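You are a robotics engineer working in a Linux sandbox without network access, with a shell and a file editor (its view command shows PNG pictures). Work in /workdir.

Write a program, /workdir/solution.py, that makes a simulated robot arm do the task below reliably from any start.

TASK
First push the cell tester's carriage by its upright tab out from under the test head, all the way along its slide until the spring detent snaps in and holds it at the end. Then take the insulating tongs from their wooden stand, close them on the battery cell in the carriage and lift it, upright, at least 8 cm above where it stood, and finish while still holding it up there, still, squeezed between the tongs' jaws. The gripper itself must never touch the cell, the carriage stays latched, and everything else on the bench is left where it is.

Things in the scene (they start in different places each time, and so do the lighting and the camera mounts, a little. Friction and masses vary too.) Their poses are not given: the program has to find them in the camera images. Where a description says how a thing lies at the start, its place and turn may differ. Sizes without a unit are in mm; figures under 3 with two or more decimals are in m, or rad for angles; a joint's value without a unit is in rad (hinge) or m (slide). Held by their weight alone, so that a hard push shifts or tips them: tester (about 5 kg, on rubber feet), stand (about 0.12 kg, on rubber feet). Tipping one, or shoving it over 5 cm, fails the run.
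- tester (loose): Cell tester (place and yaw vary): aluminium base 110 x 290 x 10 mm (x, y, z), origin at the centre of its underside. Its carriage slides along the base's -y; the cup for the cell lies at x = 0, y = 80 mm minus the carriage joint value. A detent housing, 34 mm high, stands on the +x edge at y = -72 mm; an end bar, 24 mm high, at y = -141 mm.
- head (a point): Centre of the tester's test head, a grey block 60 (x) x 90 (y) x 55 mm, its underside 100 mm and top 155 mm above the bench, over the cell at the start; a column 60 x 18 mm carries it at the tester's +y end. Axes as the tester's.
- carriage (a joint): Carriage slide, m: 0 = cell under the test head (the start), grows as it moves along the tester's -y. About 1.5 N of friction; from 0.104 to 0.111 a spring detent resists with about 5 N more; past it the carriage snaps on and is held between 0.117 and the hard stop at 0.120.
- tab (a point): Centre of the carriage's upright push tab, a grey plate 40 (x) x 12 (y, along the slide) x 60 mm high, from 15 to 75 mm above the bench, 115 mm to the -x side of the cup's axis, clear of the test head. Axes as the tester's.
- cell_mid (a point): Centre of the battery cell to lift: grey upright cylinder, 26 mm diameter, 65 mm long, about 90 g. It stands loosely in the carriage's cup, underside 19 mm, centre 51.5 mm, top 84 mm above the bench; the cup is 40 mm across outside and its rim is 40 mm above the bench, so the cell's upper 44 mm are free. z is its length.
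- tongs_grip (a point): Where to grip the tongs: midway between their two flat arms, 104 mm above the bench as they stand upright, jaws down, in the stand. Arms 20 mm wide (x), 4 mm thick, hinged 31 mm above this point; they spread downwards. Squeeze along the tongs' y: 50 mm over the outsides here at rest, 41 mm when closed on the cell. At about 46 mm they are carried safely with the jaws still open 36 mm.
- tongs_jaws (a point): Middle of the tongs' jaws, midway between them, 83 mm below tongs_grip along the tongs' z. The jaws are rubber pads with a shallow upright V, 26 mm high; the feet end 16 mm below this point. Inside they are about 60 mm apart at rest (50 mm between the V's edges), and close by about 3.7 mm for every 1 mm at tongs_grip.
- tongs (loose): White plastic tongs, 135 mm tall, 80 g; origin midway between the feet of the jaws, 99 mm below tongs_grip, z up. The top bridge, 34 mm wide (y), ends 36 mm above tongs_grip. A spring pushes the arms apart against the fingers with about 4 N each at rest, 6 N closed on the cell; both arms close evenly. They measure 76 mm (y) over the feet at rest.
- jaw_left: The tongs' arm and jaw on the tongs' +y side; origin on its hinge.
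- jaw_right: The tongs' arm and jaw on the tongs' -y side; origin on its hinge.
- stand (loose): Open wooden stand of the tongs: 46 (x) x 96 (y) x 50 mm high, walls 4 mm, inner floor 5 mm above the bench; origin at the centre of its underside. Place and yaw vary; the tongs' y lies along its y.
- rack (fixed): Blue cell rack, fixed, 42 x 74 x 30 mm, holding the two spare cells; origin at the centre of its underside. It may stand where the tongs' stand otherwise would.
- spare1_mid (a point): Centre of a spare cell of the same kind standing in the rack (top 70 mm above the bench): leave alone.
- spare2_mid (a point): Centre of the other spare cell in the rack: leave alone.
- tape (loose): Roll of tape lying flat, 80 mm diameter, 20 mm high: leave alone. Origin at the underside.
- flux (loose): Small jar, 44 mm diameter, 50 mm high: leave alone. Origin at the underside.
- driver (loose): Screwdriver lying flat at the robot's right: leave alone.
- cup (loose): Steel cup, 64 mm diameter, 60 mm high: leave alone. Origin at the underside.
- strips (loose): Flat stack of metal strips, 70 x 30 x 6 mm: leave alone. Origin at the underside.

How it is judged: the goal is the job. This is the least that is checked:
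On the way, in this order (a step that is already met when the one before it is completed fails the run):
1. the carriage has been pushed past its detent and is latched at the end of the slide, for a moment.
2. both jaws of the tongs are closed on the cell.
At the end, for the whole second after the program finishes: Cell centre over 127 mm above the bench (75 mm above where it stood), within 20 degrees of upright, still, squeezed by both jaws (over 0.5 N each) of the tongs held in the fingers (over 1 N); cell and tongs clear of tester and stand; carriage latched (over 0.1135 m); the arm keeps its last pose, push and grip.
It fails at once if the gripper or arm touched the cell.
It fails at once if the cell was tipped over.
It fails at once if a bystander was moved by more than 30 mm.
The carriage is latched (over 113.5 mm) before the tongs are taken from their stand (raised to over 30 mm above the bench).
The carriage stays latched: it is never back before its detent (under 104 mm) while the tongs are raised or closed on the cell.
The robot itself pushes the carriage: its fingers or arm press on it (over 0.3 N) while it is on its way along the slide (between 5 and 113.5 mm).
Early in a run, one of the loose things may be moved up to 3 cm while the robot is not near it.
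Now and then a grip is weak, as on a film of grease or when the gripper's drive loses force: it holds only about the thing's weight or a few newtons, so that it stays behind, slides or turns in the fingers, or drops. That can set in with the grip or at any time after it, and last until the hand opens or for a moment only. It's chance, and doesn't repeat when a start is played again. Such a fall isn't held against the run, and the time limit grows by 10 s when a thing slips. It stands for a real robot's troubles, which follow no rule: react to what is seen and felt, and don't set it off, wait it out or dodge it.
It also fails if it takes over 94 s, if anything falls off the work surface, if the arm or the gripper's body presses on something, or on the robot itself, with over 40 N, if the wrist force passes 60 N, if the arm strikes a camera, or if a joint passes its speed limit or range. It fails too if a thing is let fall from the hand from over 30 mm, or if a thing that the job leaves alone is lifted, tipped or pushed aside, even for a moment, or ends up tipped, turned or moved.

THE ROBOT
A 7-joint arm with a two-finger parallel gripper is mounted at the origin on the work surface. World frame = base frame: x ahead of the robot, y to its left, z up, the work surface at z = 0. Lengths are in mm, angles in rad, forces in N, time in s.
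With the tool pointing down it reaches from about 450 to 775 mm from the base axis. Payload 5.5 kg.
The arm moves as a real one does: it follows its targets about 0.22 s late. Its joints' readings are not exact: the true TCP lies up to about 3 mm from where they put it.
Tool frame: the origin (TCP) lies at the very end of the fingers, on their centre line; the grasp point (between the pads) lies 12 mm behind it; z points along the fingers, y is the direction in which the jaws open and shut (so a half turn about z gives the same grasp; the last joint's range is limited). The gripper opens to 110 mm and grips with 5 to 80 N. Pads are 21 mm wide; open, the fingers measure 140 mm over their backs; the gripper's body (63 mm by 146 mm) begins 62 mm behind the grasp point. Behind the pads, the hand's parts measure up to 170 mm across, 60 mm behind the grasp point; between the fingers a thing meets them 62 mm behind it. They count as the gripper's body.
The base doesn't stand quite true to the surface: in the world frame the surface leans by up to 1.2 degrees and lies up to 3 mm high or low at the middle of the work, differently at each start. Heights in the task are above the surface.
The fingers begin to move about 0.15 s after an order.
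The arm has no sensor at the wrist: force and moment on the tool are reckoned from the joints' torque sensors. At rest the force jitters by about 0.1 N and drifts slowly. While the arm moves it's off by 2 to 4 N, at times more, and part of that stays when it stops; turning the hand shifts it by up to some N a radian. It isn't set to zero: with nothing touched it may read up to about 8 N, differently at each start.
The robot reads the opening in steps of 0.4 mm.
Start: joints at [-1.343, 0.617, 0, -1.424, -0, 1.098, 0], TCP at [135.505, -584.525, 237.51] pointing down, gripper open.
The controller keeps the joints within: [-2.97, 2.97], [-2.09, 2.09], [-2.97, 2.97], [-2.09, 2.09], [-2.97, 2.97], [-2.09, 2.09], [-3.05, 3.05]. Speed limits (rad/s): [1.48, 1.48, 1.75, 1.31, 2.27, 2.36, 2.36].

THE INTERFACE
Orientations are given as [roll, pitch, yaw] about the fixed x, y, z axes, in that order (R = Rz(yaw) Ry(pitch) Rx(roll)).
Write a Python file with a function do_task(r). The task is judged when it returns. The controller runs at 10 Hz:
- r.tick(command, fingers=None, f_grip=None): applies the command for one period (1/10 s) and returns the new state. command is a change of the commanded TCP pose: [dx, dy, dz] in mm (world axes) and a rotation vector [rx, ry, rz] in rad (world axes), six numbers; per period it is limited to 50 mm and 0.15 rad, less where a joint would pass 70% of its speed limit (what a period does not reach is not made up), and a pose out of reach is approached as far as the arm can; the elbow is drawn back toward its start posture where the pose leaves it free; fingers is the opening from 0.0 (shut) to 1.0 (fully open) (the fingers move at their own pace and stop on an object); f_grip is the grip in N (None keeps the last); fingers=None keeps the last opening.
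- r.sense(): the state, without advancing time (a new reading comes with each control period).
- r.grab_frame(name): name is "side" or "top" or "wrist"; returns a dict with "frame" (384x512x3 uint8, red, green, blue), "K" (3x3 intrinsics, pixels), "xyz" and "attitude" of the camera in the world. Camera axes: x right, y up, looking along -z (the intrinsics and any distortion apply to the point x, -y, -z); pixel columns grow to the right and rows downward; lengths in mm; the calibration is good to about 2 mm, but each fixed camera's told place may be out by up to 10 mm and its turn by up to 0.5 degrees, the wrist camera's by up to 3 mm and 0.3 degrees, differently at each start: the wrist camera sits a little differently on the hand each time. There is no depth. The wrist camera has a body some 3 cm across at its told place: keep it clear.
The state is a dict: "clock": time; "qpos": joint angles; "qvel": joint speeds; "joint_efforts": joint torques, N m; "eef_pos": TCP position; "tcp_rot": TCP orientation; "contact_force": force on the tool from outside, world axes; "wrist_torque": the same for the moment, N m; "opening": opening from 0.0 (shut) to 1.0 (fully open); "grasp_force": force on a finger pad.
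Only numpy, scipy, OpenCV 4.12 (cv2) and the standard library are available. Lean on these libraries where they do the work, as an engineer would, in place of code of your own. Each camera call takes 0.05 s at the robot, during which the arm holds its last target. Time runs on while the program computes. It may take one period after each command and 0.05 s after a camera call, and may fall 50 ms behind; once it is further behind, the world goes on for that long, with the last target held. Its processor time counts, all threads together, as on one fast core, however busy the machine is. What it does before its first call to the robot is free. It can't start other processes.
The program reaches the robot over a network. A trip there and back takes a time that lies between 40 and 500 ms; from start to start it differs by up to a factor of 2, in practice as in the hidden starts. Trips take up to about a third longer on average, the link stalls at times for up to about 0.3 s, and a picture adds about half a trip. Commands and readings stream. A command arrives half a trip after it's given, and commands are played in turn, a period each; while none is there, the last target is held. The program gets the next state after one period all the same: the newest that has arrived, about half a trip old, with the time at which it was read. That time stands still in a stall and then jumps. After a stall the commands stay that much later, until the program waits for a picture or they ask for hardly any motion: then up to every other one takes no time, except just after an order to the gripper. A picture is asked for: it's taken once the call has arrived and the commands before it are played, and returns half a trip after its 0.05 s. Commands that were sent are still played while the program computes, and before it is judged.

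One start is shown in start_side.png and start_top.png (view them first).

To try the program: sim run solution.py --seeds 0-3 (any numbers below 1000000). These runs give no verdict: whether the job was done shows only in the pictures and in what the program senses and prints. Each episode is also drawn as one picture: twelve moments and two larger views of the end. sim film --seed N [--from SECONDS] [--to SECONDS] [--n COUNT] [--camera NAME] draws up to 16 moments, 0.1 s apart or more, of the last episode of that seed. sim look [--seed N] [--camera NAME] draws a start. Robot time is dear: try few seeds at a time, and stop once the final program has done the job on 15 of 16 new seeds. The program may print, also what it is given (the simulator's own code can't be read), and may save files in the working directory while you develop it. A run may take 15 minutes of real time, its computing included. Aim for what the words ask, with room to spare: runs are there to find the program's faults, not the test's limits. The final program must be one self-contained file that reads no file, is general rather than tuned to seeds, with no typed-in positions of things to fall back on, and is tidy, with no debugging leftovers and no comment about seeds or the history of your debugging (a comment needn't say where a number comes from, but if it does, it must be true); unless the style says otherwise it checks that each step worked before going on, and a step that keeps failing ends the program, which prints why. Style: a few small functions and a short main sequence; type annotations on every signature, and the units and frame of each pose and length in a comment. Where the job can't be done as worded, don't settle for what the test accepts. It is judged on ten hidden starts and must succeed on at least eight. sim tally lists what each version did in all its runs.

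View /workdir/start_side.png

View /workdir/start_top.png

```bash
cd /workdir; ls -la; sim --help; nproc; python3 -V
```

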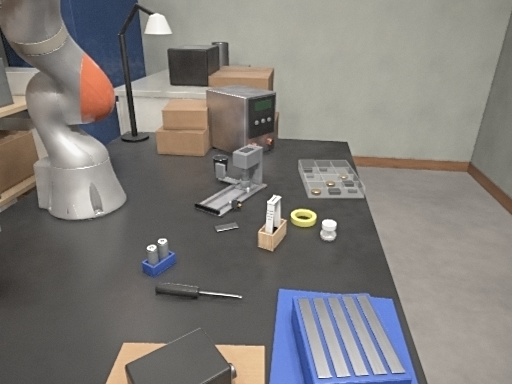

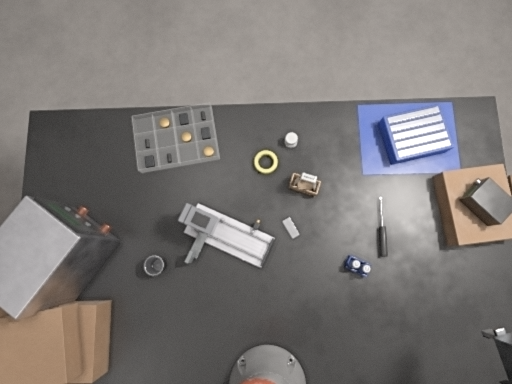

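```text
total 500
drwxr-xr-x  3 agent agent   4096 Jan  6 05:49 .
drwxr-xr-x 23 root  root    4096 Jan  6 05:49 ..
drwxr-xr-x  2 agent agent   4096 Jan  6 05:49 pics
-rw-r--r--  1 agent agent 254157 Jan  1  1970 start_side.png
-rw-r--r--  1 agent agent 237693 Jan  1  1970 start_top.png
usage: sim [-h] {run,look,film,tally} ...

positional arguments:
  {run,look,film,tally}

options:
  -h, --help            show this help message and exit
4
Python 3.13.15
```

```bash
cd /workdir; for c in run look film tally; do sim $c --help; done; ls pics; python3 -c "import cv2,scipy,numpy;print(cv2.__version__,scipy.__version__,numpy.__version__)"; pip list 2>/dev/null
```

```bash
cd /workdir; for s in 1 2 3 4 5 6; do sim look --seed $s --camera top; done; sim look --seed 1 --camera wrist; ls pics
```

```text
usage: sim run [-h] [--seeds SEEDS] [--film] program

positional arguments:
  program

options:
  -h, --help     show this help message and exit
  --seeds SEEDS
  --film
usage: sim look [-h] [--seed SEED] [--camera CAMERA]

options:
  -h, --help       show this help message and exit
  --seed SEED
  --camera CAMERA
usage: sim film [-h] [--seed SEED] [--from START] [--to STOP] [--n N]
                [--camera CAMERA]

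options:
  -h, --help       show this help message and exit
  --seed SEED
  --from START
  --to STOP
  --n N
  --camera CAMERA
usage: sim tally [-h] [program]

positional arguments:
  program

options:
  -h, --help  show this help message and exit
4.12.0 1.16.1 2.3.5
```

```text
picture: /workdir/pics/look_1.png
picture: /workdir/pics/look_2.png
picture: /workdir/pics/look_3.png
picture: /workdir/pics/look_4.png
picture: /workdir/pics/look_5.png
picture: /workdir/pics/look_6.png
picture: /workdir/pics/look_7.png
look_1.png
look_2.png
look_3.png
look_4.png
look_5.png
look_6.png
look_7.png
```

```bash
cd /workdir; python3 -c "
import cv2,numpy as np
im=[cv2.imread(f'pics/look_{i}.png') for i in range(1,8)]
print([i.shape for i in im])
cv2.imwrite('m.png',np.vstack([np.hstack(im[:3]),np.hstack(im[3:6])]))"
```

View /workdir/m.png

View /workdir/pics/look_7.png

```text
[(384, 512, 3), (384, 512, 3), (384, 512, 3), (384, 512, 3), (384, 512, 3), (384, 512, 3), (384, 512, 3)]
```

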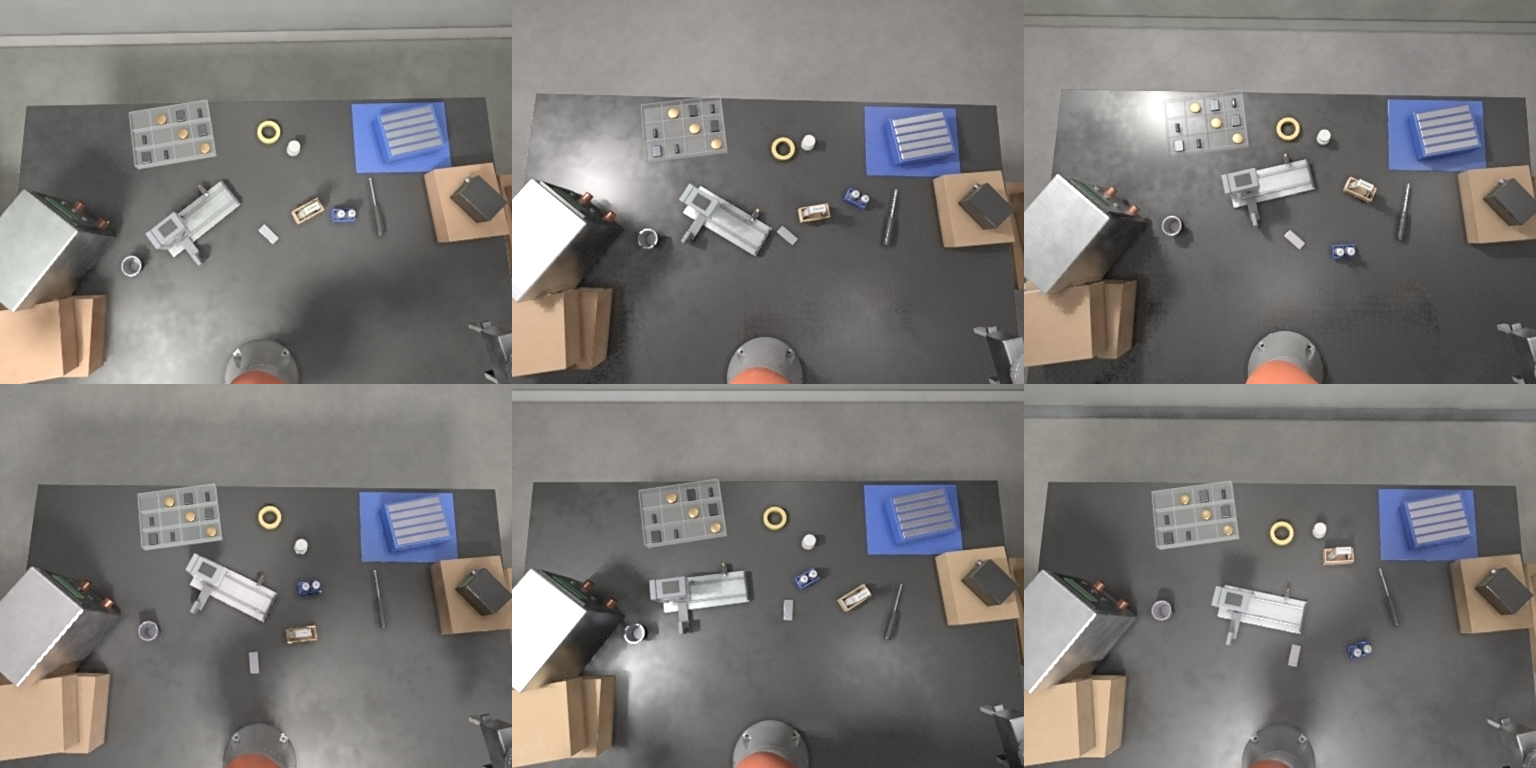

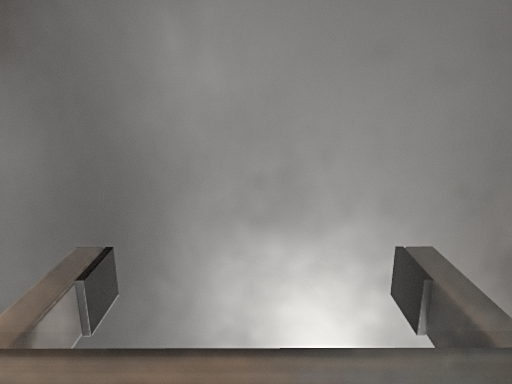

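```bash
cd /workdir; mkdir -p data; cat > ex0.py <<'E'
import numpy as np, pickle, time, os
from scipy.spatial.transform import Rotation as Rot
def do_task(r):
    out=[]
    s=r.sense(); print(s)
    def grab(n):
        f=r.grab_frame(n); out.append((n,f,r.sense())); print(n,{k:v for k,v in f.items() if k!='frame'}, r.sense()['clock'])
    for n in ('top','side','wrist'): grab(n)
    P=np.array(s['eef_pos'],float); R=Rot.from_euler('xyz',s['tcp_rot'])
    def go(p,yaw,v=25):
        nonlocal P,R
        Rt=Rot.from_euler('xyz',[np.pi,0,yaw])
        d=np.array(p)-P; w=(Rt*R.inv()).as_rotvec()
        n=int(max(np.linalg.norm(d)/v,np.linalg.norm(w)/0.08))+1
        for i in range(n): s=r.tick(list(d/n)+list(w/n))
        for i in range(12):
            s=r.tick([0]*6)
        P=np.array(p,float);R=Rt
        print(p,s['clock'],s['eef_pos'],s['tcp_rot'],s['qpos'],s['contact_force'])
    y0=s['tcp_rot'][2]
    go([450,-400,300],y0+0.6)
    go([550,-150,300],y0+1.343); grab('wrist')
    go([550,120,300],y0+1.343); grab('wrist');grab('side');grab('top')
    pickle.dump(out,open('data/ex0_%d.pkl'%len(os.listdir('data')),'wb'))
E
sim run ex0.py --seeds 1
```

```text
seed 1: ran (10.34 s)
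  peaks (forces smoothed over 0.04 s; joint_speed as a share of its limit): {'wrist_N': 2.63, 'joint_speed': 0.29}
  printed:
    {'clock': 0.0, 'qpos': array([-1.34299933e+00,  6.17301686e-01,  5.69725264e-07, -1.42440206e+00,
            1.02710113e-06,  1.09830086e+00, -1.56345059e-06]), 'qvel': array([-0.00269484,  0.00033164,  0.00353172,  0.00307057,  0.0017876 ,
            0.00229391,  0.00162855]), 'joint_efforts': array([ 1.48393476e+00, -6.08193658e+01,  3.93780454e-01,  2.39838173e+01,
           -4.43637129e-01,  5.94163527e-01,  2.65947280e-02]), 'eef_pos': array([ 135.50529022, -584.52351202,  237.50849749]), 'tcp_rot': array([3.14159141e+00, 1.58804959e-03, 1.79859489e+00]), 'contact_force': array([-0.05121066, -3.42020469, -1.0659137 ]), 'wrist_torque': array([-0.17412857, -0.00037157, -0.01065418]), 'grasp_force': 0.0, 'opening': 0.9984615384615384}
    top {'K': array([[360.82063598,   0.        , 260.37137525],
           [  0.        , 360.82063598, 187.67789877],
           [  0.        ,   0.        ,   1.        ]]), 'xyz': array([ 409.97618084,    2.00671289, 1251.09133381]), 'attitude': array([ 0.16213044,  0.0054895 , -1.59063621])} 0.1833
    side {'K': array([[367.8752903 ,   0.        , 257.80954226],
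           [  0.        , 367.8752903 , 188.29343284],
           [  0.        ,   0.        ,   1.        ]]), 'xyz': array([  704.8514151 , -1046.4768647 ,   556.89683236]), 'attitude': array([1.15854443, 0.04413116, 0.07483649])} 0.4083
    wrist {'K': array([[380.2699085 ,   0.        , 256.2557924 ],
           [  0.        , 380.2699085 , 193.28716248],
           [  0.        ,   0.        ,   1.        ]]), 'xyz': array([ 152.84227572, -652.20946145,  375.42129462]), 'attitude': array([-2.75876272e-01, -3.50324365e-04, -2.91533374e+00])} 0.675
    [450, -400, 300] 3.3667 [ 449.99827984 -399.99992117  299.99886615] [ 3.14158916e+00 -2.72686491e-06  2.39858907e+00] [-0.80400505  0.56596561  0.1197099  -1.34247535 -0.06782559  1.23711318
      0.06242616] [ 0.50162077 -0.1182696  -1.77537223]
    [550, -150, 300] 5.675 [ 549.99817515 -150.0026766   299.99647901] [ 3.14159023e+00 -9.78631888e-06  3.14158976e+00] [-0.39710729  0.4968699   0.18830602 -1.45580279 -0.09596216  1.19793432
     -0.19607343] [1.75832804 1.79721794 0.14951112]
    wrist {'K': array([[380.2699085 ,   0.        , 256.2557924 ],
           [  0.        , 380.2699085 , 193.28716248],
           [  0.        ,   0.        ,   1.        ]]), 'xyz': array([ 620.0695479 , -148.39602294,  437.79366191]), 'attitude': array([-2.77483139e-01, -3.51268872e-04, -1.57233283e+00])} 5.925
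    [550, 120, 300] 8.2167 [549.99639961 119.99432048 299.99804806] [-3.14158366e+00 -9.88595963e-06 -3.14159123e+00] [ 0.11847702  0.47812449  0.1363457  -1.48004757 -0.06747758  1.18802114
      0.26492633] [ 1.47209707  1.73572415 -0.51569153]
    wrist {'K': array([[380.2699085 ,   0.        , 256.2557924 ],
           [  0.        , 380.2699085 , 193.28716248],
           [  0.        ,   0.        ,   1.        ]]), 'xyz': array([620.06919436, 121.6033828 , 437.79767894]), 'attitude': array([-2.77473727e-01, -3.56562061e-04, -1.57233169e+00])} 8.4917
    side {'K': array([[367.8752903 ,   0.        , 257.80954226],
           [  0.        , 367.8752903 , 188.29343284],
           [  0.        ,   0.        ,   1.        ]]), 'xyz': array([  704.8514151 , -1046.4768647 ,   556.89683236]), 'attitude': array([1.15854443, 0.04413116, 0.07483649])} 8.7417
    top {'K': array([[360.82063598,   0.        , 260.37137525],
           [  0.        , 360.82063598, 187.67789877],
           [  0.        ,   0.        ,   1.        ]]), 'xyz': array([ 409.97618084,    2.00671289, 1251.09133381]), 'attitude': array([ 0.16213044,  0.0054895 , -1.59063621])} 8.9667
seed 1 drawn, picture: /workdir/pics/film_1_1.png
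1 run
```

```bash
cd /workdir; ls data; python3 -c "
import cv2,numpy as np,pickle
o=pickle.load(open('data/ex0_0.pkl','rb'))
im=[cv2.resize(o[i][1]['frame'][...,::-1],None,fx=2,fy=2,interpolation=cv2.INTER_CUBIC) for i in (3,4,1,0)]
cv2.imwrite('m.png',np.vstack([np.hstack(im[:2]),np.hstack(im[2:])]))"
```

View /workdir/m.png

View /workdir/pics/film_1_1.png

```text
ex0_0.pkl
```

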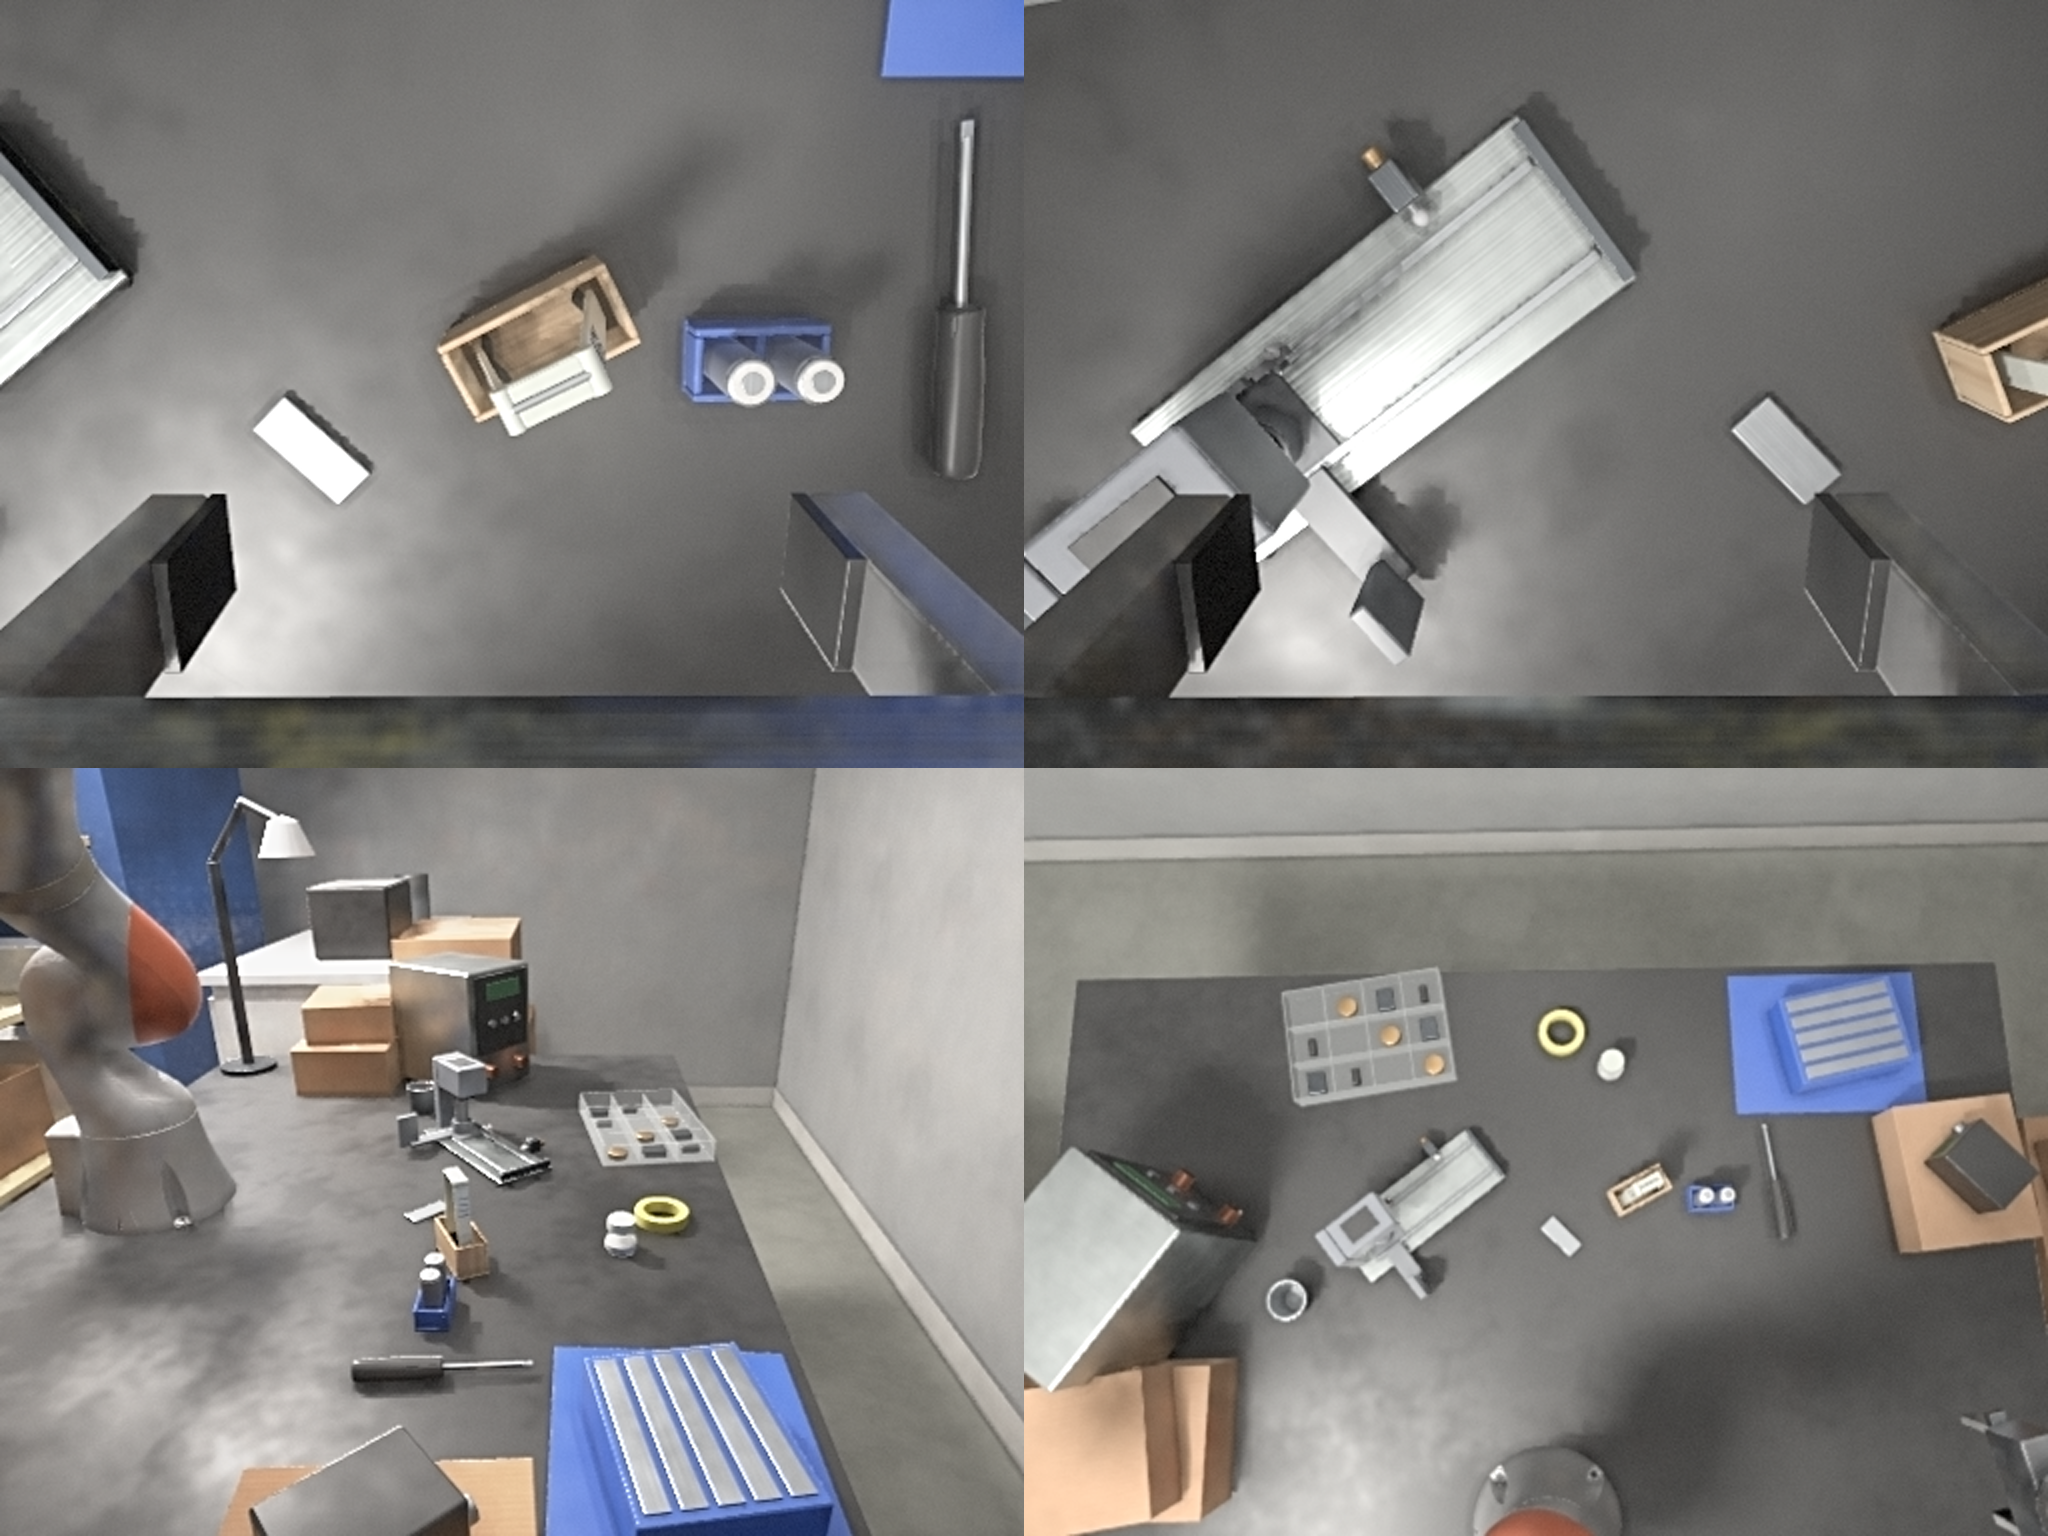

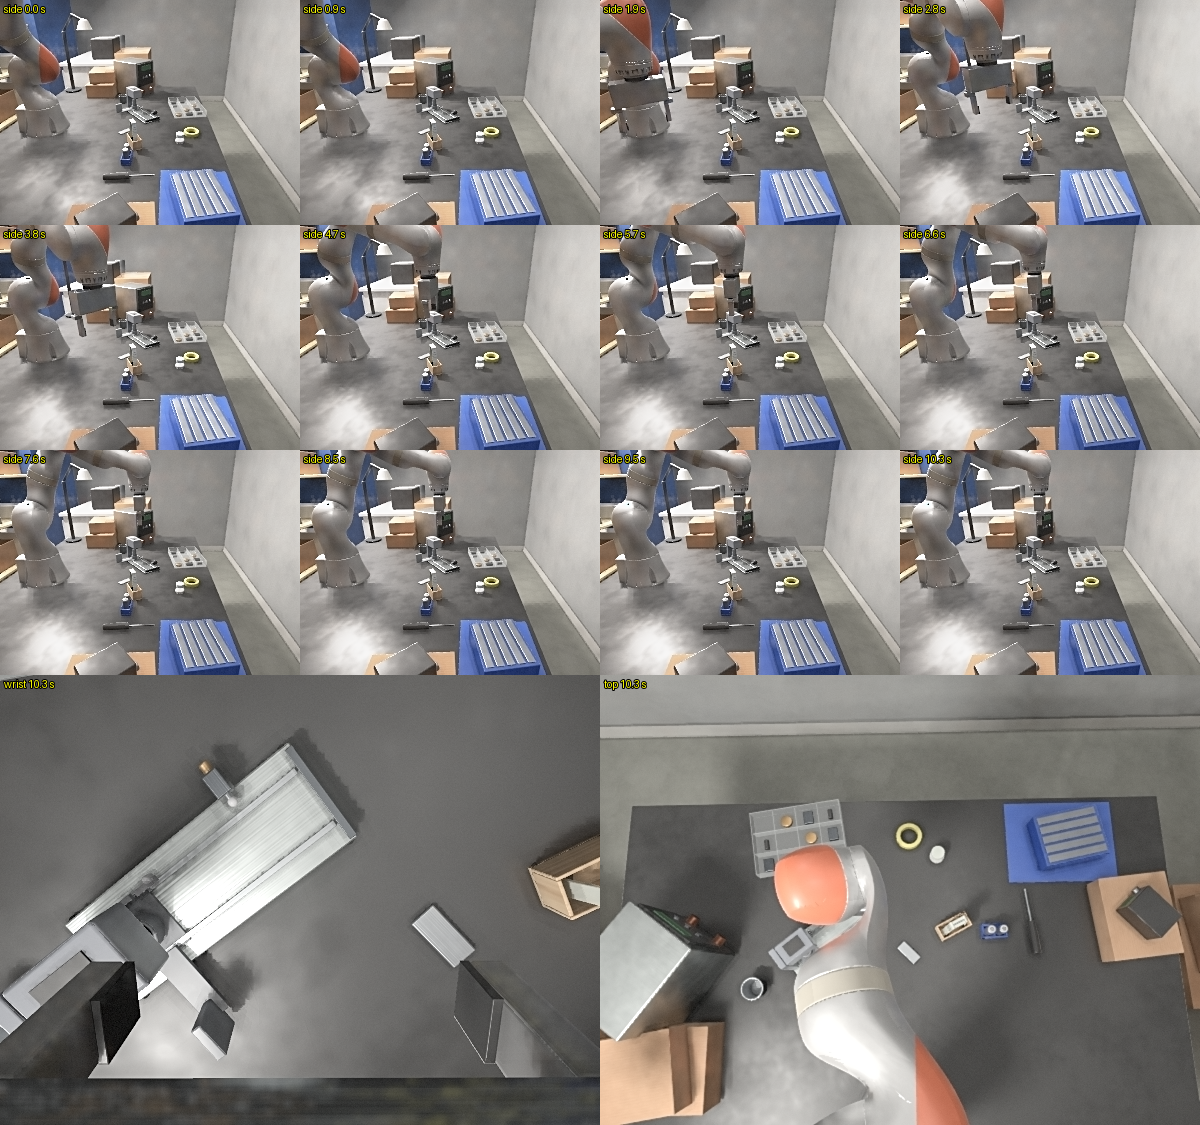

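```bash
cd /workdir; cat > u.py <<'E'
import numpy as np, cv2, pickle
from scipy.spatial.transform import Rotation as Rot
def cam(f): return Rot.from_euler('xyz',f['attitude']).as_matrix()@np.diag([1,-1,-1.]), np.array(f['xyz']), f['K']
def back(f,u,v,z):
    R,t,K=cam(f); d=R@np.linalg.solve(K,[u,v,1]); return t+d*(z-t[2])/d[2]
def proj(f,P):
    R,t,K=cam(f); c=(np.atleast_2d(P)-t)@R@K.T; return c[:,:2]/c[:,2:]
E
python3 -c "
from u import *
o=pickle.load(open('data/ex0_0.pkl','rb'))
f=o[3][1]
for p in [(440,347),(598,257),(640,342),(478,420)]: print(back(f,p[0]/2,p[1]/2,50))
print(back(f,553/2,392/2,140))
f=o[4][1]
for p in [(1132,433),(1518,117),(1635,279)]: print(back(f,(p[0]-1024)/2,p[1]/2,10))
print(back(f,(1381-1024)/2,633/2,75))
for i in (2,3,4):
  f,s=o[i][1:];R,t,K=cam(f);T=Rot.from_euler('xyz',s['tcp_rot']).as_matrix();print(T.T@(t-s['eef_pos']),Rot.from_matrix(T.T@R).as_euler('xyz'))
"
```

```text
[ 531.17203443 -110.51468294   50.        ]
[ 577.66880097 -191.6948453    50.        ]
[ 533.67487134 -214.884674     50.        ]
[ 490.9845241  -129.80513202   50.        ]
[ 532.9199616 -164.8846449  140.       ]
[469.89103404 362.4033418   10.        ]
[647.13996565 131.24316453  10.        ]
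[561.02049615  66.16738479  10.        ]
[376.87901861 206.81595126  75.        ]
[ -70.07120419    1.60580066 -137.80185151] [-2.77464336e-01  3.53799392e-04 -1.56926392e+00]
[ -70.07213464    1.60762859 -137.79553242] [-2.77475703e-01  3.52528027e-04 -1.56926879e+00]
[ -70.07071925    1.6016611  -137.79816627] [-2.77468709e-01  3.58461167e-04 -1.56925935e+00]
```

```bash
cd /workdir; cat > ex1.py <<'E'
import numpy as np, pickle, time, os
from scipy.spatial.transform import Rotation as Rot
def do_task(r):
    out=[];log=[]
    s=r.sense()
    def grab(n='wrist'):
        f=r.grab_frame(n); out.append((n,f,r.sense()))
    P=np.array(s['eef_pos'],float); R=Rot.from_euler('xyz',s['tcp_rot'])
    def tick(c,*a):
        s=r.tick(c,*a); log.append((s,c)); return s
    def go(p,Rt,v=25,wait=8):
        nonlocal P,R
        d=np.array(p)-P; w=(Rt*R.inv()).as_rotvec()
        n=int(1.5*max(np.linalg.norm(d)/v,np.linalg.norm(w)/0.1))+1
        u=np.linspace(0,1,n+1); u=np.diff(3*u**2-2*u**3)
        for k in u: s=tick(list(d*k)+list(w*k))
        for i in range(wait): s=tick([0]*6)
        if wait:
            P=np.array(s['eef_pos']);R=Rot.from_euler('xyz',s['tcp_rot'])
        else: P=np.array(p,float);R=Rt
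        print(np.round(p),s['clock'],np.round(s['eef_pos']-p,2),np.round(s['qpos'],2),np.round(s['contact_force'],1))
    def down(y,t=0): return Rot.from_euler('z',y)*Rot.from_euler('y',t)*Rot.from_euler('xyz',[np.pi,0,np.pi])
    def view(tg,dist,y,t):
        Rt=down(y,t); ax=Rt.apply([np.sin(.277)-0.1,0,np.cos(.277)])
        go(np.array(tg)-ax*dist-Rt.apply([-70,0,-138]),Rt); grab()
    S=np.array([534.4,-161.7,0]); sy=np.radians(29.8)
    go([450,-400,300],down(-.6),wait=0)
    view(S+[0,0,90],250,sy,0)
    view(S+[0,0,90],230,sy,.55)
    view(S+[0,0,90],250,sy-np.pi/2,.5)
    go([540,-100,300],down(0),wait=0)
    T=np.array([515.5,214.3,0]); ty=np.radians(37.4); Z=Rot.from_euler('z',ty)
    L=lambda *p:T+Z.apply(p)
    view(L(-30,20,40),380,ty,0)
    view(L(-30,40,60),330,ty-np.pi/2,.4)
    view(L(0,40,60),330,ty,.3)
    tick([0]*6,0.0,30)
    go(L(-118,112,200),down(ty));grab()
    go(L(-118,112,52),down(ty),v=15);grab()
    print('push',len(log))
    go(L(-118,80+21-90,52),down(ty),v=8);grab()
    for i in range(25): s=tick(list(Z.apply([0,-1,0]))+[0]*3); print(i,np.round(Z.inv().apply(s['eef_pos']-T),1),np.round(Z.inv().apply(s['contact_force']),1))
    for i in range(8): s=tick([0]*6); print(i,np.round(Z.inv().apply(s['eef_pos']-T),1),np.round(Z.inv().apply(s['contact_force']),1))
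    P=np.array(s['eef_pos']); grab()
    go(P+Z.apply([0,8,0]),down(ty));go(P+[0,0,150],down(ty));tick([0]*6,1.0,30)
    view(L(-30,-20,40),350,ty,0)
    view(L(0,-39,60),240,ty,0)
    view(L(0,-39,60),300,ty-np.pi/2,.4)
    go([540,-100,280],down(sy),wait=0)
    go(S+[0,0,200],down(sy));grab()
    go(S+[0,0,92],down(sy),v=12);grab()
    for o in (60,52,50,48,46):
        for i in range(10): s=tick([0]*6,o/110,20)
        print(o,s['opening']*110,s['grasp_force'])
    grab()
    go(S+[0,0,200],down(sy),v=10);grab();grab('side')
    for o in (46,44,42,46):
        for i in range(10): s=tick([0]*6,o/110,20)
        print(o,s['opening']*110,s['grasp_force']);grab()
    pickle.dump((out,log),open('data/ex1.pkl','wb'))
E
sim run ex1.py --seeds 1
```

```text
seed 1: stopped at 39.23 s: the force at the wrist passed 60 N (39.23 s)
  peaks (forces smoothed over 0.04 s; joint_speed as a share of its limit): {'wrist_N': 60.31, 'joint_speed': 0.69}
  printed:
    [ 450 -400  300] 2.2417 [-21.22 -12.79  -4.25] [-0.88  0.56  0.17 -1.37 -0.09  1.22 -0.05] [ 2.5 -0.1 -1.1]
    [ 511. -175.  192.] 4.7417 [-0.02 -0.02  0.  ] [-0.51  0.57  0.25 -1.66 -0.17  0.93 -0.72] [-0.7  3.4 -2.1]
    [ 550. -153.  177.] 6.6917 [ 0.01  0.01 -0.01] [-0.11  0.92 -0.01 -1.16 -0.31  1.52 -0.55] [-0.3  4.7 -3.5]
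    [ 547. -184.  193.] 10.15 [-0.    0.01  0.  ] [-0.43  0.9  -0.04 -1.14  0.3   1.53  0.51] [ 1.5 -2.1 -2.5]
    [ 540 -100  300] 12.2 [  0.88  -8.97 -11.36] [-0.31  0.5   0.14 -1.48 -0.05  1.22 -0.06] [ 2.   1.9 -1.6]
    [476. 209. 268.] 15.0 [ 0.01 -0.03  0.01] [ 0.25  0.42  0.21 -1.66 -0.1   1.07 -0.16] [-0.2  4.3 -1.5]
    [503. 182. 230.] 18.5583 [-0.01  0.02  0.  ] [ 0.16  0.61  0.01 -1.53  0.37  1.22  0.92] [ 1.3 -2.2 -2. ]
    [524. 271. 235.] 22.0167 [-0.   -0.01 -0.01] [ 0.42  0.8   0.15 -1.15 -0.14  1.5  -0.08] [ 0.4  4.3 -1.7]
    [354. 232. 200.] 24.2833 [17.94  4.47  3.78] [ 0.47  0.37  0.12 -1.93 -0.06  0.88 -0.03] [ 0.5  3.9 -1.5]
    [354. 232.  52.] 26.8 [-0.04 -0.01  0.06] [ 0.53  0.64  0.05 -2.06 -0.08  0.44 -0.01] [ 0.2  3.1 -1.1]
    push 252
    [415. 151.  52.] 29.925 [-0.04  0.12 -0.09] [ 0.3   0.66  0.06 -2.   -0.08  0.48 -0.24] [-0.5  6.3 -2.3]
    0 [-118.    11.1   51.9] [ 3.4  5.1 -2.3]
    1 [-118.    11.1   51.9] [ 3.5  5.4 -2.4]
    2 [-118.    10.8   51.9] [ 3.9  5.6 -2.4]
    3 [-118.    10.3   51.9] [ 3.7  5.4 -2.6]
    4 [-118.     9.5   51.9] [ 3.7  5.7 -2.7]
    5 [-118.     8.6   51.9] [ 3.9  5.5 -2.6]
    6 [-118.     7.7   51.9] [ 4.   5.4 -2.6]
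    7 [-118.     6.7   51.9] [ 3.9  4.9 -2.6]
    8 [-118.     5.7   51.9] [ 3.7  5.1 -2.8]
    9 [-118.     4.7   51.9] [ 3.6  5.4 -2.7]
    10 [-118.     3.6   51.9] [ 3.   4.8 -2.7]
    11 [-118.     2.6   51.9] [ 3.   4.7 -2.8]
    12 [-118.     1.7   51.9] [ 2.5  4.7 -2.6]
    13 [-118.     0.6   51.9] [ 2.3  5.2 -2.3]
    14 [-118.    -0.4   51.9] [ 2.5  5.5 -2.6]
    15 [-118.    -1.3   51.9] [ 2.3  5.6 -2.8]
    16 [-118.    -2.4   51.9] [ 2.3  5.8 -2.9]
    17 [-118.    -3.4   51.9] [ 2.7  5.9 -2.6]
    18 [-118.    -4.3   51.9] [ 2.4  5.9 -2.7]
    19 [-118.    -5.4   51.9] [ 2.1  5.8 -3. ]
    20 [-118.    -6.3   51.9] [ 2.3  5.4 -2.6]
    21 [-118.    -7.2   51.9] [ 2.5  5.8 -2.6]
    22 [-118.    -8.4   51.9] [ 2.2  6.2 -2.3]
    23 [-118.    -9.4   51.9] [ 1.8  5.9 -2.3]
    24 [-118.   -10.4   51.9] [ 1.8  5.9 -1.9]
    0 [-118.   -11.3   51.9] [ 2.   6.5 -2.3]
    1 [-118.   -12.    51.9] [ 2.5 10.9 -1.9]
    2 [-118.   -12.7   51.9] [ 2.8 14.8 -1.1]
    3 [-118.   -12.9   51.8] [ 2.7 16.8 -1.1]
    4 [-118.   -13.1   51.8] [ 2.9 17.6 -0.9]
    5 [-118.   -13.1   51.8] [ 2.9 17.9 -0.9]
    6 [-118.   -13.1   51.8] [ 2.9 17.9 -1. ]
    7 [-118.   -13.2   51.8] [ 2.9 18.1 -0.9]
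    [425. 139.  52.] 34.65 [ 0.53 -0.68  0.08] [ 0.28  0.67  0.04 -1.99 -0.05  0.49 -0.29] [-0.9  3.3  0. ]
    [425. 138. 202.] 36.4583 [-0.01  0.02 -0.04] [ 0.28  0.36  0.04 -1.94 -0.02  0.84 -0.32] [-0.8  3.9 -0.6]
    [496. 175. 239.] 37.9417 [-0.06 -0.03  0.01] [ 0.32  0.46  0.03 -1.67 -0.02  1.01 -0.3 ] [-0.1  4.2 -1.6]
seed 1 drawn, picture: /workdir/pics/film_2_1.png
1 run
```

View /workdir/pics/film_2_1.png

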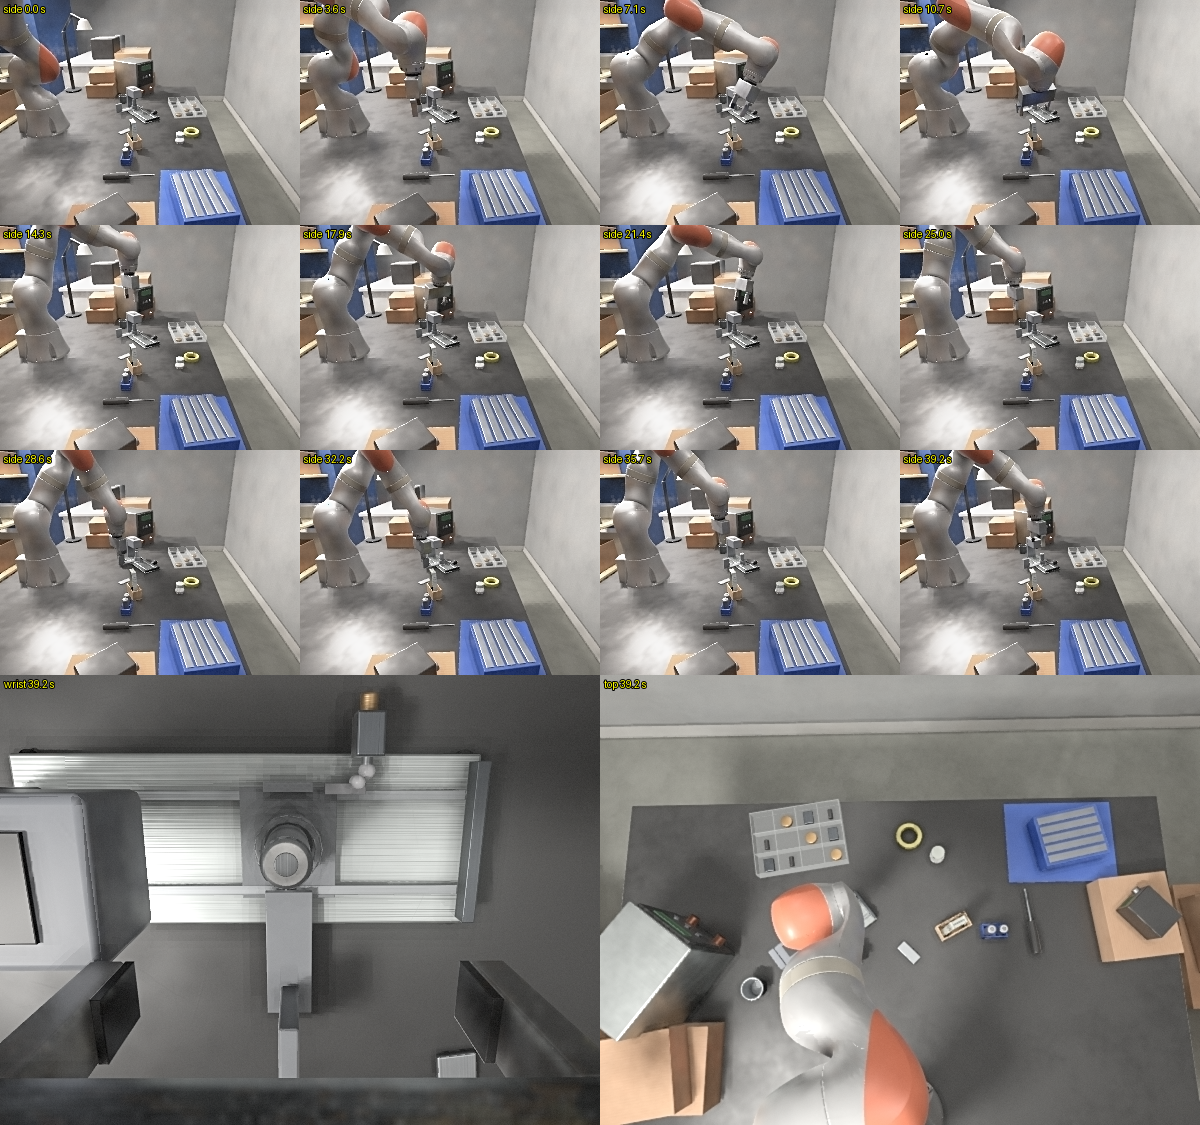

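```bash
cd /workdir; sim film --seed 1 --from 26.5 --to 38 --n 12 --camera wrist
```

```text
picture: /workdir/pics/part_0_1.png
```

View /workdir/pics/part_0_1.png

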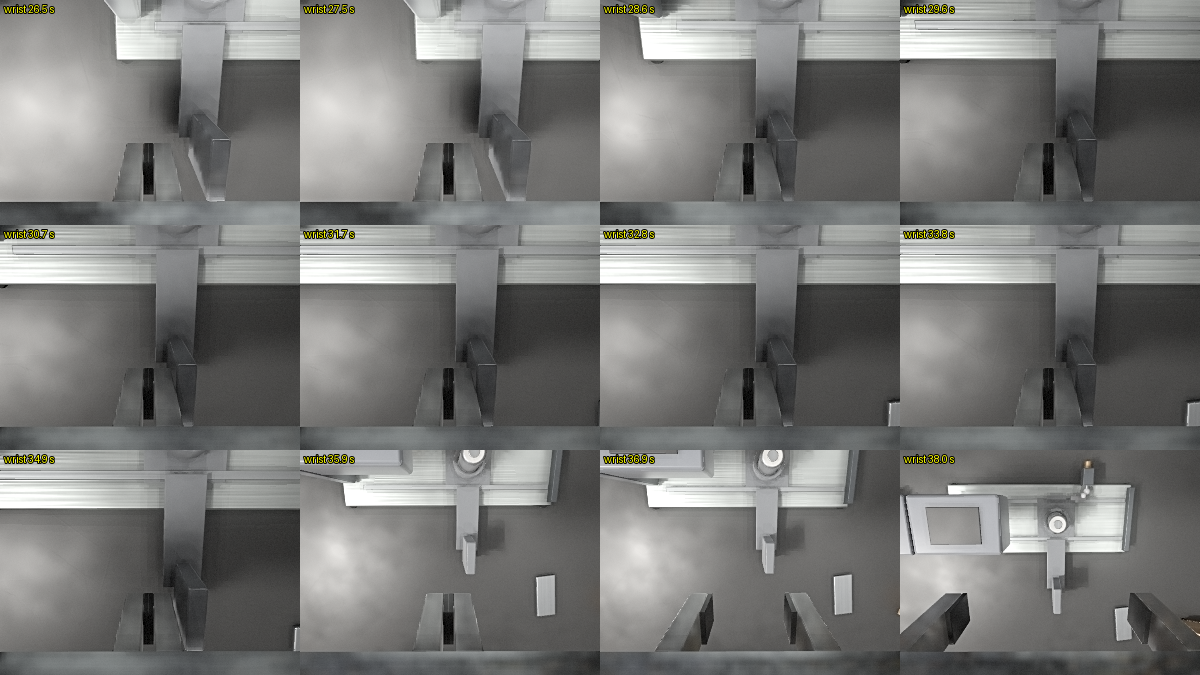

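```bash
cd /workdir; python3 - <<'E'
s=open('ex1.py').read()
s=s.replace("out.append((n,f,r.sense()))","out.append((n,f,r.sense())); pickle.dump(out[-1],open('data/e1_%02d.pkl'%(len(out)-1),'wb'))")
a=s.index("    for i in range(25)"); b=s.index("    P=np.array(s['eef_pos']); grab()")
s=s[:a]+'''    go(L(-118,-5,52),down(ty),v=4)
    for i in range(40):
        s=tick(list(Z.apply([0,-.5,0]))+[0]*3); F=Z.inv().apply(s['contact_force']); print(i,np.round(Z.inv().apply(s['eef_pos']-T),1),np.round(F,1))
        if F[1]>25: break
    for i in range(6): s=tick([0]*6); print(i,np.round(Z.inv().apply(s['eef_pos']-T),1),np.round(Z.inv().apply(s['contact_force']),1))
'''+s[b:]
s=s.replace("view(L(0,-39,60),240,ty,0)","view(L(0,-39,60),290,ty,0)")
s=s.replace("view(L(0,-39,60),300,ty-np.pi/2,.4)","view(L(0,-39,60),320,ty-np.pi/2,.1)")
open('ex1.py','w').write(s)
E
sim run ex1.py --seeds 1
```

```text
seed 1: ran (66.91 s)
  peaks (forces smoothed over 0.04 s; joint_speed as a share of its limit): {'wrist_N': 20.57, 'joint_speed': 0.69}
  printed:
    [ 450 -400  300] 2.2417 [-21.22 -12.79  -4.25] [-0.88  0.56  0.17 -1.37 -0.09  1.22 -0.05] [ 2.5 -0.1 -1.1]
    [ 511. -175.  192.] 4.7417 [-0.02 -0.02  0.  ] [-0.51  0.57  0.25 -1.66 -0.17  0.93 -0.72] [-0.7  3.4 -2.1]
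    [ 550. -153.  177.] 6.6917 [ 0.01  0.01 -0.01] [-0.11  0.92 -0.01 -1.16 -0.31  1.52 -0.55] [-0.3  4.7 -3.5]
    [ 547. -184.  193.] 10.15 [-0.    0.01  0.  ] [-0.43  0.9  -0.04 -1.14  0.3   1.53  0.51] [ 1.5 -2.1 -2.5]
    [ 540 -100  300] 12.2 [  0.88  -8.97 -11.36] [-0.31  0.5   0.14 -1.48 -0.05  1.22 -0.06] [ 2.   1.9 -1.6]
    [476. 209. 268.] 15.0 [ 0.01 -0.03  0.01] [ 0.25  0.42  0.21 -1.66 -0.1   1.07 -0.16] [-0.2  4.3 -1.5]
    [503. 182. 230.] 18.5583 [-0.01  0.02  0.  ] [ 0.16  0.61  0.01 -1.53  0.37  1.22  0.92] [ 1.3 -2.2 -2. ]
    [524. 271. 235.] 22.0167 [-0.   -0.01 -0.01] [ 0.42  0.8   0.15 -1.15 -0.14  1.5  -0.08] [ 0.4  4.3 -1.7]
    [354. 232. 200.] 24.2833 [17.94  4.47  3.78] [ 0.47  0.37  0.12 -1.93 -0.06  0.88 -0.03] [ 0.5  3.9 -1.5]
    [354. 232.  52.] 26.8 [-0.04 -0.01  0.06] [ 0.53  0.64  0.05 -2.06 -0.08  0.44 -0.01] [ 0.2  3.1 -1.1]
    push 252
    [415. 151.  52.] 29.925 [-0.04  0.12 -0.09] [ 0.3   0.66  0.06 -2.   -0.08  0.48 -0.24] [-0.5  6.3 -2.3]
    [425. 139.  52.] 31.7 [-0.   -0.01 -0.  ] [ 0.27  0.67  0.05 -1.99 -0.07  0.49 -0.28] [-0.9  5.4 -2.5]
    0 [-118.   -5.   52.] [ 2.6  4.8 -2.5]
    1 [-118.   -5.   52.] [ 2.6  4.8 -2.7]
    2 [-118.    -5.1   52. ] [ 2.7  4.9 -2.5]
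    3 [-118.    -5.4   52. ] [ 2.6  5.  -2.6]
    4 [-118.    -5.9   52. ] [ 2.2  4.9 -2.7]
    5 [-118.    -6.2   52. ] [ 2.3  4.7 -2.5]
    6 [-118.    -6.7   52. ] [ 2.4  5.1 -2.6]
    7 [-118.    -7.3   52. ] [ 2.1  5.4 -2.2]
    8 [-118.    -7.8   52. ] [ 1.9  5.3 -2.4]
    9 [-118.    -8.3   52. ] [ 1.9  5.3 -2. ]
    10 [-118.    -8.7   52. ] [ 1.8  5.5 -2.2]
    11 [-118.    -9.1   52. ] [ 1.8  5.4 -2. ]
    12 [-118.    -9.7   52. ] [ 2.   5.4 -1.9]
    13 [-118.   -10.2   52. ] [ 1.7  5.4 -2.1]
    14 [-118.   -10.8   52. ] [ 1.7  5.4 -1.9]
    15 [-118.   -11.2   52. ] [ 1.7  5.5 -1.9]
    16 [-118.   -11.6   52. ] [ 1.9  7.2 -2. ]
    17 [-118.  -12.   52.] [ 2.1 10.5 -2. ]
    18 [-118.   -12.3   52. ] [ 1.9 12.8 -1.7]
    19 [-118.   -12.7   51.9] [ 2.6 15.4 -1.6]
    20 [-118.1  -13.1   51.9] [ 2.8 19.  -0.9]
    21 [-118.1  -13.3   51.9] [ 2.8 22.1 -0.7]
    22 [-118.1  -13.6   51.9] [ 2.8 20.7 -0.1]
    23 [-118.1  -14.5   51.9] [ 2.9 16.3 -1.5]
    24 [-118.1  -15.    51.9] [ 3.  17.3 -1.7]
    25 [-118.   -15.9   52. ] [ 2.6 10.2 -2.5]
    26 [-118.1  -16.4   51.9] [ 2.7 12.5 -2.5]
    27 [-118.  -17.   52.] [ 2.3  7.7 -2.9]
    28 [-118.   -17.5   52. ] [ 1.9  5.6 -2.2]
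    29 [-118.1  -18.1   52. ] [ 1.6  5.  -1.7]
    30 [-118.1  -18.7   52. ] [ 1.3  4.3 -1.6]
    31 [-118.1  -19.3   52. ] [ 1.5  3.5 -1. ]
    32 [-118.   -19.9   52. ] [ 1.3  3.1 -0.3]
    33 [-118.   -20.3   52. ] [ 1.4  3.4 -0.4]
    34 [-118.   -20.8   52. ] [1.4 3.6 0. ]
    35 [-118.   -21.4   52. ] [ 1.5  3.7 -0.2]
    36 [-118.   -21.8   52. ] [ 1.2  3.7 -0.5]
    37 [-118.   -22.4   52. ] [ 1.1  3.6 -0.4]
    38 [-118.   -22.9   52. ] [ 1.1  3.6 -0.4]
    39 [-118.   -23.3   52. ] [ 1.4  3.7 -0.5]
    0 [-118.   -23.8   52. ] [ 1.   3.9 -0. ]
    1 [-118.   -24.3   52. ] [ 1.2  5.4 -0.1]
    2 [-118.   -24.7   52. ] [1.4 5.5 0.1]
    3 [-118.   -24.9   52. ] [1.5 5.5 0.1]
    4 [-118.  -25.   52.] [1.3 5.6 0.1]
    5 [-118.  -25.   52.] [1.5 5.7 0.1]
    [432. 129.  52.] 37.45 [ 0.09 -0.11  0.01] [ 0.26  0.67  0.03 -1.98 -0.04  0.49 -0.33] [-0.3  2.8 -0.4]
    [432. 129. 202.] 39.2583 [-0.01  0.02 -0.04] [ 0.26  0.37  0.04 -1.93 -0.02  0.84 -0.35] [ 0.5  4.5 -0.7]
    [496. 175. 239.] 40.75 [-0.05 -0.04  0.01] [ 0.31  0.46  0.03 -1.67 -0.02  1.01 -0.3 ] [-0.9  4.5 -1.1]
    [524. 171. 201.] 42.1417 [0.01 0.04 0.1 ] [ 0.3   0.56  0.02 -1.62 -0.01  0.96 -0.33] [-0.6  3.5  0. ]
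    [541. 181. 230.] 45.6083 [ 0.04 -0.01 -0.07] [ 0.38  0.59 -0.15 -1.5   0.2   1.1   1.08] [ 1.7 -2.5 -1.6]
    [ 540 -100  280] 48.0583 [ 0.27 20.76 -3.67] [-0.2   0.47  0.08 -1.56 -0.04  1.13 -0.53] [1.4 3.6 0.4]
    [ 534. -162.  200.] 49.5667 [0.01 0.03 0.05] [-0.32  0.58  0.04 -1.6  -0.03  0.96 -0.79] [ 1.   3.2 -0.6]
    [ 534. -162.   92.] 52.025 [-0.   -0.03 -0.02] [-0.3   0.75  0.01 -1.64 -0.01  0.75 -0.8 ] [-0.1  3.9 -1.4]
    60 59.94153846153845 0.9225719913229113
    52 52.123076923076916 4.626949172422883
    50 50.261538461538464 4.262473963729008
    48 48.027692307692305 3.808883998431156
    46 46.16615384615385 4.871585792427595
    [ 534. -162.  200.] 60.0417 [-0.02  0.01 -0.06] [-0.29  0.58  0.   -1.6  -0.    0.96 -0.81] [ 1.   3.7 -2.8]
    46 46.16615384615385 4.8715091753524575
    44 44.30461538461538 5.73979813697747
    42 42.07076923076923 6.391380011700676
    46 46.16615384615385 4.83565350802337
seed 1 drawn, picture: /workdir/pics/film_3_1.png
1 run
```

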